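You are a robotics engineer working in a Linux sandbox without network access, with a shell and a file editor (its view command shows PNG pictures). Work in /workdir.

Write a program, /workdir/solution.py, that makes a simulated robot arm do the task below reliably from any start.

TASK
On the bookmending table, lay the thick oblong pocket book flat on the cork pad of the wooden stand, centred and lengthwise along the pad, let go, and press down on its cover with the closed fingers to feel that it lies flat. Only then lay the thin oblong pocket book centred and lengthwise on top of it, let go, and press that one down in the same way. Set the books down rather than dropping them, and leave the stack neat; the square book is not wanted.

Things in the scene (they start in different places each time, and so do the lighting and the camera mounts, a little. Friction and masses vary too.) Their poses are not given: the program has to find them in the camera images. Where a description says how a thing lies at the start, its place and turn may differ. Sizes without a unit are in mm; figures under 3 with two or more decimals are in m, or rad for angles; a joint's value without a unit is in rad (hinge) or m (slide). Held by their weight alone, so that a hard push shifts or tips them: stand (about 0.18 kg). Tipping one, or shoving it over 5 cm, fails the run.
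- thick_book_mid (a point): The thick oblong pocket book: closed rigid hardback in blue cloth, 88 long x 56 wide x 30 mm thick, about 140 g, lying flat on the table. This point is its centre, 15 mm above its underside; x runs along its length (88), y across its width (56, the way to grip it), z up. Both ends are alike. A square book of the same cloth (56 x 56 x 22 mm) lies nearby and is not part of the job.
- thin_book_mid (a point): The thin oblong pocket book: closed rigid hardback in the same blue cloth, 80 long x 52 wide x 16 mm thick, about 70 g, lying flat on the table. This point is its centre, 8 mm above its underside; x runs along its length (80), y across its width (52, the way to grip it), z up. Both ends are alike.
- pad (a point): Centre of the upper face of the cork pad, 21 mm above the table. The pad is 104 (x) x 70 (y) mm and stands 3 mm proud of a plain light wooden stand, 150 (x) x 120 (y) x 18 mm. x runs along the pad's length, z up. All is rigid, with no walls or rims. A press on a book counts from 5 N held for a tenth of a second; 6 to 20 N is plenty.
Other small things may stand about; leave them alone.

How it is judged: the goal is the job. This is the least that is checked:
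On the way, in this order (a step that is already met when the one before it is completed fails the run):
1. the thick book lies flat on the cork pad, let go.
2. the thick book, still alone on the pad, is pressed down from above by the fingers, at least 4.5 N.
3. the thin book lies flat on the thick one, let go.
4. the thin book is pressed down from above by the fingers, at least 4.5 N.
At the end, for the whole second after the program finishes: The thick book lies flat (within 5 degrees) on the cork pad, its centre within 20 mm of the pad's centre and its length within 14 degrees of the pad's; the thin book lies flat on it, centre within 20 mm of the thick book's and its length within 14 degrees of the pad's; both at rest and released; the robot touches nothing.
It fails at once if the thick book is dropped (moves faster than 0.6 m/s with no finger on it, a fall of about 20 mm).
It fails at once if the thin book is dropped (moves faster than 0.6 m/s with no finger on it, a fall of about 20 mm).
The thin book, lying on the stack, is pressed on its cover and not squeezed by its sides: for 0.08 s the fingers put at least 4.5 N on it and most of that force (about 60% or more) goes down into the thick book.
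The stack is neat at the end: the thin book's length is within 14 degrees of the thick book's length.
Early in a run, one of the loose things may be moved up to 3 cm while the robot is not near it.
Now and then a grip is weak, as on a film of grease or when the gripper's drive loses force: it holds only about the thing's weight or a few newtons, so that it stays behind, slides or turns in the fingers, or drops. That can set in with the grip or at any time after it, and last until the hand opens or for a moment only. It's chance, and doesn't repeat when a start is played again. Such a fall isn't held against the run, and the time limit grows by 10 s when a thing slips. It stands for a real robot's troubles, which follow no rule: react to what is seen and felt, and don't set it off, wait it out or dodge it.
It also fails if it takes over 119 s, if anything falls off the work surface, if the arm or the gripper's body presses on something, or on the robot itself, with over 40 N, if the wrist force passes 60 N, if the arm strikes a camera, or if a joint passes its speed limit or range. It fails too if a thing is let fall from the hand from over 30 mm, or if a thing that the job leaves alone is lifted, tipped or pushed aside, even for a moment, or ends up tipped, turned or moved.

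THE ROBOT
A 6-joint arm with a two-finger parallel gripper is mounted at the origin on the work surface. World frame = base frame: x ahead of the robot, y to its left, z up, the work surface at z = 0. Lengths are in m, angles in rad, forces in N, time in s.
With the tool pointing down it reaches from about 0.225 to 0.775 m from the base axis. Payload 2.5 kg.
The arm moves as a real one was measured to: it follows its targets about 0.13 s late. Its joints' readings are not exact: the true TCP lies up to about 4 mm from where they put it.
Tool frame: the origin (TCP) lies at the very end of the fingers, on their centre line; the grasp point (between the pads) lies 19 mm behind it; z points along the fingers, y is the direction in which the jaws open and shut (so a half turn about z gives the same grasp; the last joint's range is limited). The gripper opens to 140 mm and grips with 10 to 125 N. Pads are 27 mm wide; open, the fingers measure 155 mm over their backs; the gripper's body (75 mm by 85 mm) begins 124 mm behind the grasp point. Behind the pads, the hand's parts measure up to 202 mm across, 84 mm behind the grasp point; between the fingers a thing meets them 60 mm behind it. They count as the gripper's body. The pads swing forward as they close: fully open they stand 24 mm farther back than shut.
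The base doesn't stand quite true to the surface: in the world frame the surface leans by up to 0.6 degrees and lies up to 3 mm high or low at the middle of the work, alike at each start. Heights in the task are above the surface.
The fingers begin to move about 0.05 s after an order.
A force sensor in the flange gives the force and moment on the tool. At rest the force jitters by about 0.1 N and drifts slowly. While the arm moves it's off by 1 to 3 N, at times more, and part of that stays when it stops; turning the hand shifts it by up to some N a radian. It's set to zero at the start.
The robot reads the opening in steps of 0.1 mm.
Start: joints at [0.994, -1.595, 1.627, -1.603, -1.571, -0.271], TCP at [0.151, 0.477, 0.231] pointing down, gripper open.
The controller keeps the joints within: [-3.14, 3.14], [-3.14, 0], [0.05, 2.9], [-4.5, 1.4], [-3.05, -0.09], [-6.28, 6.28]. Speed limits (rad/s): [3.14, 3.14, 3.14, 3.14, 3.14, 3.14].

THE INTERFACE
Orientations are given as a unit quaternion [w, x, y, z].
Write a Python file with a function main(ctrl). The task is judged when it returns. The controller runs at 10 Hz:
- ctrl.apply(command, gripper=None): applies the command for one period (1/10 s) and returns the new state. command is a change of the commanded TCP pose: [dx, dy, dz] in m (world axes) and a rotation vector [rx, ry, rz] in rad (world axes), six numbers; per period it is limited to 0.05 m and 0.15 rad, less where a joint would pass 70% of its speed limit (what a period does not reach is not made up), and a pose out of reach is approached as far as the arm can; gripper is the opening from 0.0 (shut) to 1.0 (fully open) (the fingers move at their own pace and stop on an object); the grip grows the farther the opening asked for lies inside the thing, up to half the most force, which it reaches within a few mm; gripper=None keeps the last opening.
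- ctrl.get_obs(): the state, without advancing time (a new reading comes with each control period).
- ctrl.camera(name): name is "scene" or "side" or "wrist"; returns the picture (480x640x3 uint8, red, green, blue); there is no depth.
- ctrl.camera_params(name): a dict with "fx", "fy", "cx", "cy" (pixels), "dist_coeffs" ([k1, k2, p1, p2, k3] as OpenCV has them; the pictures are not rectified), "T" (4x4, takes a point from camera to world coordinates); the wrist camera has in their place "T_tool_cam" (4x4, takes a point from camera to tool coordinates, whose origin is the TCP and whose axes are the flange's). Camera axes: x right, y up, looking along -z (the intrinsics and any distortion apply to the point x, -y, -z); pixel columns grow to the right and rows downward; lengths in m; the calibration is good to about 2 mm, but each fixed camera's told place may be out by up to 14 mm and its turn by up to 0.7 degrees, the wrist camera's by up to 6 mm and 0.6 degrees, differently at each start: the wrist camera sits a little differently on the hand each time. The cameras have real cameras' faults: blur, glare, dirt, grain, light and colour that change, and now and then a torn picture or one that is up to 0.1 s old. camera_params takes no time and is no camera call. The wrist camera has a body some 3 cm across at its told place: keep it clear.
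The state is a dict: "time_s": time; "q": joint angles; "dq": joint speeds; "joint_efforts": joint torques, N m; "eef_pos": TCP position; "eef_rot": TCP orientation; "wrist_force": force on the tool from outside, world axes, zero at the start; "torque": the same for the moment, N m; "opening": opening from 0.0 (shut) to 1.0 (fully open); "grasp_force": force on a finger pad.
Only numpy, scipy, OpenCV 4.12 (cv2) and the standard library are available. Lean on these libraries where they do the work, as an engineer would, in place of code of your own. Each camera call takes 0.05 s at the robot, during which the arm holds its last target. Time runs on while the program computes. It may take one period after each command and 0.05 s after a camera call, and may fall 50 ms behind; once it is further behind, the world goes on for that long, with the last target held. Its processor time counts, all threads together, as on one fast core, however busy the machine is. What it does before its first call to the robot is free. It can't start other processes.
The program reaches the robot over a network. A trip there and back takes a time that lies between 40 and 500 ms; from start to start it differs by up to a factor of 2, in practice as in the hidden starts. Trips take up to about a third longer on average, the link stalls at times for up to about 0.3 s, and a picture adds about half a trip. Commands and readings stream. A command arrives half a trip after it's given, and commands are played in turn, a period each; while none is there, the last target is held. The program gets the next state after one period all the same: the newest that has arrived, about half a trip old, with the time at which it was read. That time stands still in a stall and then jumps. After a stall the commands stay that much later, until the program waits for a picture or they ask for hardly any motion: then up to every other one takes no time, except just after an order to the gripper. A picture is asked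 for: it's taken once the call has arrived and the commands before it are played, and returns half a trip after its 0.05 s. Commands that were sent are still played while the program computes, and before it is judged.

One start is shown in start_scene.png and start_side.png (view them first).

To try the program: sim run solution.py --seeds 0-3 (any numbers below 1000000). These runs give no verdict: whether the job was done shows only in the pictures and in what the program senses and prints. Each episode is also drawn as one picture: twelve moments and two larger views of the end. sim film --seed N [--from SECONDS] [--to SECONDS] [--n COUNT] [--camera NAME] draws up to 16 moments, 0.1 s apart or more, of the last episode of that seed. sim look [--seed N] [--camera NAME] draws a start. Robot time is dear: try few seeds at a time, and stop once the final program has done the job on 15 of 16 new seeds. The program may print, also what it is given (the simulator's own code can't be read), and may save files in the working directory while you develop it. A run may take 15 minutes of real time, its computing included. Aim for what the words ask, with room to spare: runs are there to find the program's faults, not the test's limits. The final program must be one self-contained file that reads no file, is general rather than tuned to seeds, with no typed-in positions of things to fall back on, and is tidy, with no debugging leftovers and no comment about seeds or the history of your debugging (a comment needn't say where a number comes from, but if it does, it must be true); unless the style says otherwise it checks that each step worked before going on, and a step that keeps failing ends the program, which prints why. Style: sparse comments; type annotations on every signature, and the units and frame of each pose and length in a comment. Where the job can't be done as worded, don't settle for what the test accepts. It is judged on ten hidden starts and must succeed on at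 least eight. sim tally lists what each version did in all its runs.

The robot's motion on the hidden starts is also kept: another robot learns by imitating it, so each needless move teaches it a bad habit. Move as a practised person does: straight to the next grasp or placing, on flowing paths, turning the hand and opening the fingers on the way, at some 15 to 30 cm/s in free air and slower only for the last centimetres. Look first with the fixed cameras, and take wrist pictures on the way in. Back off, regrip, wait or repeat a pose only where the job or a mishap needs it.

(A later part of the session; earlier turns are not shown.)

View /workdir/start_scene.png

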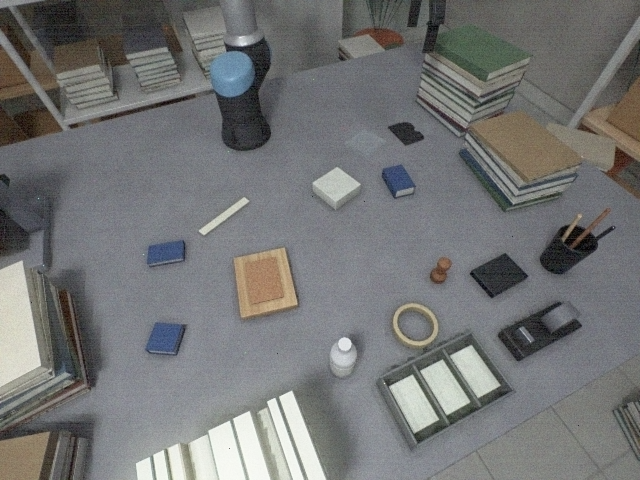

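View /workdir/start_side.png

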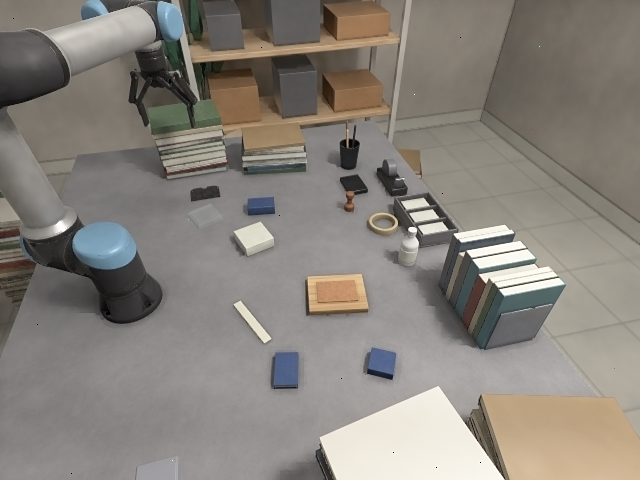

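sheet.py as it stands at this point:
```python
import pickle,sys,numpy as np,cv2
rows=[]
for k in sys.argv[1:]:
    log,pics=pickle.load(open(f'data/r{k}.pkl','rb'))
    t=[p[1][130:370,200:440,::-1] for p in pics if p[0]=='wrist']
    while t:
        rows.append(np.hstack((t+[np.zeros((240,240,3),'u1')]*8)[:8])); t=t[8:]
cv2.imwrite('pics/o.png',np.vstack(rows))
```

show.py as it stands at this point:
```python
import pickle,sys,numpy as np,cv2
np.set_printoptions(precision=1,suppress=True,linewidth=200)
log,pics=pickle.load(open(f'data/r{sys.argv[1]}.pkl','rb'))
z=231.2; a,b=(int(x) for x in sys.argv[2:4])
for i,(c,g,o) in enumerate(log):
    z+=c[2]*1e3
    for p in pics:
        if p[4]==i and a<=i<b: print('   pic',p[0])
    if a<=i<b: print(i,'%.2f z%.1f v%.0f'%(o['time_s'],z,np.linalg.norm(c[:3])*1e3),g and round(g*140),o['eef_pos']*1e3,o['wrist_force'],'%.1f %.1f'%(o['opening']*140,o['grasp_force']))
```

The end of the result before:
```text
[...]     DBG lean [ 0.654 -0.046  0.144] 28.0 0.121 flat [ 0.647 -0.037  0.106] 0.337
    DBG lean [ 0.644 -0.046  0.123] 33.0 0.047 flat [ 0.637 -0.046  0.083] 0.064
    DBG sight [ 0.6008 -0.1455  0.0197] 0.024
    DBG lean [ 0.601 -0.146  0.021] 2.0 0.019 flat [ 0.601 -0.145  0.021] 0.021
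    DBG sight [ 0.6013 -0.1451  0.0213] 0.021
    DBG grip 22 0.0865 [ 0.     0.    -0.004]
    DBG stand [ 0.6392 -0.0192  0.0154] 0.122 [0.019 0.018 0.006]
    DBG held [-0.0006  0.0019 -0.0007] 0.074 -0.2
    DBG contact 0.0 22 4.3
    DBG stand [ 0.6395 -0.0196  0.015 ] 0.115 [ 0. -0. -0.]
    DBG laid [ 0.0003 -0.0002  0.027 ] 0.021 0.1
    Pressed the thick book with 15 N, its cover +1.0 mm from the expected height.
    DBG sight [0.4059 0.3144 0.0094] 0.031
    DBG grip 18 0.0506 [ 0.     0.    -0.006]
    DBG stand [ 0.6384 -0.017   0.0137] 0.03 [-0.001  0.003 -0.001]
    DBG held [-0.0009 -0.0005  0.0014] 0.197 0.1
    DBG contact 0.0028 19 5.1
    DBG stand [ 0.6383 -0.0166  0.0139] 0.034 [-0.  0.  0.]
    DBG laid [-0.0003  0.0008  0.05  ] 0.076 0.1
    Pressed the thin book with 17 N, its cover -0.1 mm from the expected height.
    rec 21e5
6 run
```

```bash
cd /workdir; python3 sheet.py b5a0 3e3c 42f9 fbcb 21e5; python3 show.py b5a0 62 135; echo; python3 show.py 3e3c 80 150
```

View /workdir/pics/o.png

```text
62 7.98 z36.4 v14 None [ 553.4 -379.6   13.3] [-1.  -0.4  3.7] 54.6 23.5
63 8.11 z56.2 v20 None [ 553.4 -379.5   13.3] [-0.8 -0.5  3.1] 54.6 23.5
64 8.21 z76.3 v20 None [ 553.2 -379.4   13.7] [ 0.  -0.5 -1.9] 54.6 23.4
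65 8.32 z91.6 v17 None [ 553.1 -379.3   17.8] [-0.3 -1.3 -2.4] 54.6 23.4
66 8.42 z100.0 v19 None [ 553.1 -379.3   27.6] [-0.3 -0.5 -2. ] 54.6 23.4
67 8.50 z102.7 v24 None [ 553.2 -379.4   40.5] [ 0.3 -0.1 -1.8] 54.6 23.4
68 8.60 z103.0 v27 None [ 553.2 -378.9   59.2] [-1.  -1.7 -1.6] 54.6 23.4
69 8.72 z103.0 v27 None [ 552.  -374.4   80.1] [-0.5 -1.3 -1.3] 54.6 23.4
70 8.82 z103.0 v27 None [ 549.2 -363.6   92.8] [ 0.1 -1.2  0.4] 54.6 23.4
71 8.92 z103.0 v27 None [ 544.5 -345.6   99.6] [-0.6 -3.1  0.5] 54.6 23.4
72 9.01 z103.0 v27 None [ 539.1 -324.5  102.1] [-0.6 -3.4 -1.5] 54.6 23.4
73 9.05 z103.0 v27 None [ 536.4 -314.1  102.6] [ 1.8 -0.8  0.5] 54.6 23.4
74 9.21 z103.0 v27 None [ 525.7 -273.2  103.1] [-0.7 -2.1 -0.6] 54.6 23.4
75 9.31 z101.7 v25 None [ 518.9 -247.2  103.2] [ 0.7 -1.1 -1.5] 54.6 23.4
76 9.41 z96.6 v19 None [ 512.  -221.   103.1] [-1.3 -0.7 -0.8] 54.6 23.4
77 9.47 z86.2 v14 58 [ 507.4 -203.6  103.2] [ 0.7  0.  -1.1] 54.6 23.4
78 9.55 z72.4 v14 None [ 502.2 -184.1  103.1] [ 1.4 -2.1 -1.3] 54.6 23.4
79 9.71 z60.2 v12 54 [ 491.6 -143.6  102.5] [ 1.5 -1.1 -1. ] 54.6 23.4
80 9.81 z52.6 v8 None [ 485.9 -122.    99.8] [ 1.8  1.2 -1.9] 54.6 23.4
81 9.91 z49.6 v3 None [ 481.9 -107.1   93.2] [ 0.8 -0.2  1.3] 58.0 0.0
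82 10.02 z49.0 v1 None [479.6 -98.9  81.2] [-0.3 -0.4  1.5] 57.1 0.0
83 10.10 z49.0 v0 None [478.9 -96.6  70.8] [ 1.3 -0.3 -0.9] 53.8 0.0
84 10.22 z49.0 v0 None [478.4 -95.6  58.6] [ 1.3  0.  -1. ] 53.8 0.0
85 10.32 z49.0 v0 None [478.4 -95.5  52.6] [ 2.7 -0.7  0.1] 53.8 0.0
   pic wrist
86 11.03 z49.0 v1 None [479.3 -95.7  50.6] [-7.2  2.6 30.9] 53.8 15.1
87 11.13 z49.0 v2 None [479.3 -95.6  50.6] [-7.1  2.7 31. ] 53.8 15.1
88 11.23 z49.0 v5 None [479.3 -95.7  50.6] [-7.3  2.7 30.9] 53.8 15.1
89 11.32 z49.0 v6 None [479.4 -95.7  50.6] [-8.8  2.8 32.1] 53.8 15.7
90 11.43 z49.0 v6 None [480.1 -95.8  50.6] [-7.3  1.4 31.2] 53.8 14.9
91 11.53 z49.0 v4 None [482.3 -95.9  50.6] [-6.9  1.8 30.5] 53.8 14.7
92 11.62 z49.0 v2 None [486.  -96.1  50.6] [-7.   1.2 28.2] 53.8 14.1
93 11.72 z49.0 v0 None [491.  -96.2  50.6] [-8.   1.9 28.7] 53.8 13.9
94 11.81 z48.5 v1 None [496.3 -96.4  50.6] [-6.9  1.6 27.2] 53.8 13.9
95 11.89 z48.0 v1 None [500.2 -96.5  50.6] [-6.4  1.9 27.1] 53.8 14.0
96 12.00 z47.5 v1 None [502.9 -96.6  50.7] [-6.4  0.7 28.8] 53.8 14.5
97 12.12 z47.4 v0 None [504.6 -96.6  50.7] [-7.   1.2 28.8] 53.8 14.5
98 12.23 z47.4 v0 None [505.2 -96.6  50.5] [-8.6  1.3 32.6] 53.8 16.6
99 12.32 z47.4 v0 None [505.5 -96.7  50.4] [-9.2  2.2 37.7] 53.8 19.0
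100 12.43 z47.4 v0 None [505.8 -96.7  50.2] [-11.2   2.9  43.3] 53.8 21.8
101 12.53 z47.4 v0 None [505.8 -96.7  50.1] [-11.2   3.5  45.4] 53.9 22.8
102 12.62 z47.4 v0 None [505.9 -96.7  50.1] [-11.5   3.8  45.9] 53.9 23.0
103 12.73 z47.4 v0 None [505.9 -96.7  50.1] [-11.6   3.8  45.8] 53.9 23.0
104 12.79 z47.4 v0 None [505.9 -96.7  50.1] [-11.8   3.8  45.6] 53.9 23.0
105 12.87 z47.4 v0 None [505.9 -96.7  50.1] [-11.6   3.8  45.8] 53.9 23.0
106 13.01 z47.4 v0 None [505.9 -96.6  50.1] [-11.7   3.8  45.8] 53.9 23.0
107 13.12 z47.4 v0 None [505.9 -96.7  50.1] [-11.7   3.8  45.8] 53.9 23.0
108 13.23 z47.4 v0 None [505.9 -96.7  50.1] [-11.8   3.9  45.9] 53.9 23.0
109 13.32 z47.4 v0 None [505.9 -96.7  50.1] [-11.8   4.1  45.8] 53.9 23.0
110 13.43 z47.4 v0 None [505.9 -96.7  50.1] [-11.8   3.8  45.9] 53.9 23.0
111 13.52 z47.4 v0 None [505.9 -96.6  50.1] [-11.8   3.8  45.8] 53.9 23.0
112 13.62 z47.4 v0 None [505.9 -96.7  50.1] [-11.6   3.9  45.8] 53.9 23.0
113 13.72 z47.4 v0 None [505.9 -96.7  50.1] [-11.7   3.9  45.9] 53.9 23.0
114 13.83 z47.4 v0 None [506.  -96.7  50.1] [-11.8   4.   46. ] 53.9 23.0
115 13.93 z47.4 v0 None [505.9 -96.7  50.1] [-11.9   4.2  46. ] 53.9 23.0
116 14.03 z47.4 v0 None [505.9 -96.7  50.1] [-11.9   3.9  45.7] 53.9 23.0
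117 14.13 z47.4 v0 None [505.9 -96.7  50.1] [-11.7   3.7  45.7] 53.9 23.0
118 14.23 z47.4 v0 None [505.9 -96.7  50.1] [-11.7   3.9  46. ] 53.9 23.0
119 14.33 z47.4 v0 None [505.9 -96.7  50.1] [-11.9   4.   45.9] 53.9 23.0
120 14.43 z47.4 v0 None [505.9 -96.7  50.1] [-11.8   3.9  45.8] 53.9 23.0
121 14.47 z47.4 v0 None [505.9 -96.7  50.1] [-11.7   4.   46.1] 53.9 23.0
122 14.64 z50.1 v3 None [505.9 -96.7  50.1] [-11.6   4.   46. ] 53.9 23.0
123 14.72 z50.1 v0 84 [505.9 -96.7  50.1] [-11.7   3.9  45.9] 53.9 23.0
124 14.82 z50.1 v0 84 [505.9 -96.7  50.1] [-11.7   4.   45.9] 53.9 23.0
125 14.92 z50.1 v0 84 [505.9 -96.7  50.1] [-11.7   3.6  45.6] 53.9 22.9
126 14.98 z50.1 v0 84 [505.8 -96.7  50.3] [-7.3  1.8 32.9] 53.8 16.6
127 15.10 z50.1 v0 84 [504.7 -96.5  50.2] [ 0.5 -1.1 -0.9] 70.0 0.0
128 15.23 z51.4 v1 None [504.4 -96.3  50.1] [ 0.3 -0.9 -0.8] 84.0 0.0
129 15.29 z55.5 v4 None [504.4 -96.3  50.1] [ 0.2 -1.1 -0.8] 84.0 0.0
130 15.39 z61.1 v6 None [504.4 -96.3  50.1] [ 0.3 -1.  -0.7] 84.0 0.0
131 15.53 z65.4 v4 None [504.4 -96.3  50.1] [ 0.3 -1.  -0.9] 84.0 0.0
132 15.63 z66.9 v2 None [504.3 -96.3  50.8] [ 0.1 -0.4 -0.9] 84.0 0.0
133 15.72 z67.0 v0 None [504.3 -96.3  52.9] [ 0.3 -1.  -0.9] 84.0 0.0
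134 15.83 z67.0 v0 None [504.3 -96.3  57.5] [-0.2 -1.3 -1.4] 84.0 0.0

80 10.24 z13.0 v0 54 [379.7 289.3  14.5] [ 1.7 -1.   0.8] 84.0 0.0
81 10.38 z13.0 v0 54 [379.9 289.3  13.3] [ 1.1 -1.   0.5] 76.2 0.0
82 10.50 z13.0 v0 54 [380.  289.4  13.2] [-0.5 -1.9  7.4] 54.7 21.4
83 10.59 z14.8 v2 None [380.  289.4  13.2] [-0.1 -2.   6.2] 54.6 21.9
84 10.68 z22.0 v7 None [380.  289.4  13.3] [-0.2 -1.9  6.2] 54.6 21.9
85 10.79 z36.4 v14 None [380.  289.4  13.3] [-0.1 -2.   6. ] 54.6 21.9
86 10.88 z56.2 v20 None [379.9 289.4  13.4] [ 1.4 -1.4 -0.6] 54.6 21.8
87 10.93 z76.3 v20 None [379.8 289.3  13.6] [ 1.3 -1.4 -1. ] 54.6 21.8
88 11.07 z91.6 v17 None [379.6 289.2  19.5] [ 0.4 -0.8 -2.6] 54.6 21.8
89 11.19 z100.0 v19 None [379.6 289.2  32.4] [ 2.2 -1.3 -2.3] 54.6 21.8
90 11.28 z102.7 v24 None [380.  289.2  48.1] [ 2.6  0.3 -0.8] 54.6 21.8
91 11.38 z103.0 v27 None [380.7 288.1  65.6] [ 1.8 -2.2 -1. ] 54.6 21.8
92 11.49 z103.0 v27 None [383.7 281.8  85. ] [ 0.   0.5 -1.6] 54.6 21.8
93 11.59 z103.0 v27 None [389.4 269.4  95.7] [ 0.5  0.6 -1.2] 54.6 21.8
94 11.62 z103.0 v27 None [392.  263.7  97.9] [ 1.1 -1.3 -1.5] 54.6 21.8
95 11.78 z103.0 v27 None [407.3 229.9 102.4] [0.1 0.6 0.1] 54.6 21.8
96 11.88 z103.0 v27 None [417.3 208.  102.8] [ 1.9 -1.1 -2.5] 54.6 21.8
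97 11.99 z103.0 v27 None [430.2 179.4 102.9] [ 4.  -2.5 -2.6] 54.6 21.8
98 12.09 z103.0 v27 None [441.3 154.9 103. ] [ 1.  -1.8 -1.4] 54.6 21.8
99 12.19 z103.0 v27 None [452.4 130.3 102.9] [ 2.6 -0.8 -0.4] 54.6 21.8
100 12.25 z102.4 v26 None [458.9 116.1 103. ] [ 1.8 -2.1 -1.2] 55.2 12.1
101 12.38 z99.3 v22 None [473.   84.9 102.9] [ 2.1 -2.  -0.9] 54.5 19.9
102 12.49 z91.7 v16 None [484.9  58.6 103. ] [ 4.1 -0.9 -0.5] 54.5 19.9
103 12.58 z79.3 v14 None [495.1  36.2 103. ] [ 3.4 -1.9 -1.7] 54.5 19.9
104 12.70 z65.7 v14 None [507.6   8.4 102.3] [ 3.7 -1.9 -1. ] 54.5 19.9
105 12.80 z55.3 v10 None [516.9 -12.3  99.7] [ 4.2 -0.8 -0.1] 54.5 19.9
106 12.88 z50.3 v5 None [522.7 -25.3  94.8] [ 4.7 -2.4 -0.7] 54.5 19.9
107 12.99 z49.0 v1 None [526.9 -35.1  83.8] [ 4.1 -1.8 -0.1] 54.5 19.9
108 13.09 z49.0 v0 None [528.5 -38.8  71.4] [ 4.2 -3.7 -0.2] 54.5 19.9
109 13.18 z49.0 v0 None [528.8 -39.7  61.1] [ 3.4 -2.9 -1.5] 54.5 19.9
110 13.29 z49.0 v0 None [528.8 -39.9  53.3] [ 3.7 -1.9 -0.6] 54.5 19.9
   pic wrist
111 14.00 z48.5 v1 None [529.  -40.   48.9] [ 3.6 -2.  -0.3] 54.5 19.9
112 14.11 z46.7 v2 None [529.  -40.   48.9] [ 3.7 -1.9 -0.1] 54.5 19.9
113 14.22 z43.5 v4 None [529.  -40.   48.9] [ 3.4 -2.  -0.4] 54.5 19.9
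114 14.25 z40.4 v4 None [529.  -40.   48.9] [ 3.7 -2.  -0.4] 54.5 19.9
115 14.39 z38.6 v2 None [529.6 -40.   48.2] [ 4.2 -1.7 -0.8] 54.5 19.9
116 14.51 z38.2 v1 None [531.1 -39.8  46. ] [ 3.7 -1.7 -1.5] 54.5 19.9
117 14.60 z37.7 v1 None [532.8 -39.7  43.6] [ 4.6 -2.8 -2.3] 54.5 19.9
118 14.68 z37.2 v1 None [534.2 -39.6  41.4] [ 3.9 -2.5 -1.8] 54.5 19.9
119 14.78 z36.7 v1 None [535.7 -39.7  40.2] [-0.4 -1.9 16.7] 54.5 21.0
120 14.92 z40.3 v4 None [537.4 -39.9  40. ] [-4.1 -0.8 28.2] 54.5 21.8
121 15.02 z40.3 v0 84 [537.8 -40.   39.9] [-5.3 -0.6 34. ] 54.5 22.2
122 15.09 z40.3 v0 84 [538.1 -40.   39.8] [-6.4 -0.1 38.6] 54.5 22.4
123 15.22 z40.3 v0 84 [538.2 -40.   39.9] [-3.2 -0.5 32.1] 54.5 22.0
124 15.30 z40.3 v0 84 [537.6 -39.8  40.1] [ 4.  -1.6  0.3] 58.6 0.0
125 15.40 z41.6 v1 None [536.8 -39.5  40.1] [ 3.5 -1.8  0.6] 82.3 0.0
126 15.52 z46.5 v5 None [536.7 -39.5  40.2] [ 3.4 -1.8  0.5] 84.0 0.0
127 15.61 z54.5 v8 None [536.7 -39.5  40.2] [ 3.4 -2.2  0.1] 84.0 0.0
128 15.72 z62.1 v8 None [536.6 -39.5  40.3] [ 3.6 -1.9 -0.1] 84.0 0.0
129 15.80 z66.1 v4 None [536.6 -39.4  41.2] [ 4.4 -2.2 -0.4] 84.0 0.0
130 15.91 z67.0 v1 None [536.6 -39.4  44.9] [ 3.2 -1.1 -0.6] 84.0 0.0
131 16.02 z67.0 v0 None [536.7 -39.5  52. ] [ 4.2 -1.7  0.2] 84.0 0.0
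132 16.11 z67.0 v0 None [536.8 -39.5  58.6] [ 3.8 -1.7  0.8] 84.0 0.0
133 16.22 z67.0 v0 None [536.8 -39.5  64.1] [ 3.2 -2.1 -0.4] 84.0 0.0
   pic wrist
134 16.86 z66.7 v0 0.0 [536.7 -39.5  67. ] [ 3.9 -2.  -0.3] 84.0 0.0
135 16.97 z65.6 v2 0.0 [536.7 -39.5  67. ] [ 3.8 -2.2 -0.1] 84.0 0.0
136 17.03 z63.3 v3 None [536.7 -39.4  67. ] [ 4.  -2.1 -0.2] 84.0 0.0
137 17.15 z60.5 v3 None [536.7 -39.5  67. ] [ 3.8 -2.1 -0.3] 83.1 0.0
138 17.27 z58.3 v2 None [536.9 -39.2  66.8] [ 3.6 -1.7  0. ] 53.4 0.0
139 17.35 z57.3 v1 None [537.2 -38.8  66.2] [ 3.8 -1.9  0.5] 34.5 0.0
140 17.47 z57.0 v0 None [538.  -37.7  64.3] [ 3.3 -2.2  1.1] 5.4 0.0
141 17.57 z56.5 v1 None [538.7 -36.7  61.9] [ 3.5 -2.2  1.1] 0.0 0.0
142 17.65 z56.0 v1 None [539.  -36.2  59.9] [ 3.3 -2.2  0.8] 0.0 0.0
143 17.77 z55.5 v1 None [539.2 -35.9  58. ] [ 4.  -3.   0.4] 0.0 0.0
144 17.85 z55.4 v0 None [539.2 -35.9  57.3] [ 2.4 -2.6  0.8] 0.0 0.0
145 17.98 z55.4 v0 None [539.3 -35.9  56.7] [ 3.  -2.2  1.6] 0.0 0.0
146 18.06 z55.2 v0 None [539.3 -35.9  56.3] [ 3.1 -2.2  1.5] 0.0 0.0
147 18.06 z54.8 v0 None [539.3 -35.9  56.3] [ 3.1 -2.2  1.5] 0.0 0.0
148 18.27 z54.8 v0 None [539.2 -35.8  55.5] [ 3.1 -2.5  0.7] 0.0 0.0
149 18.32 z54.3 v1 None [539.3 -35.9  55.5] [ 3.  -2.3  0.9] 0.0 0.0
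```

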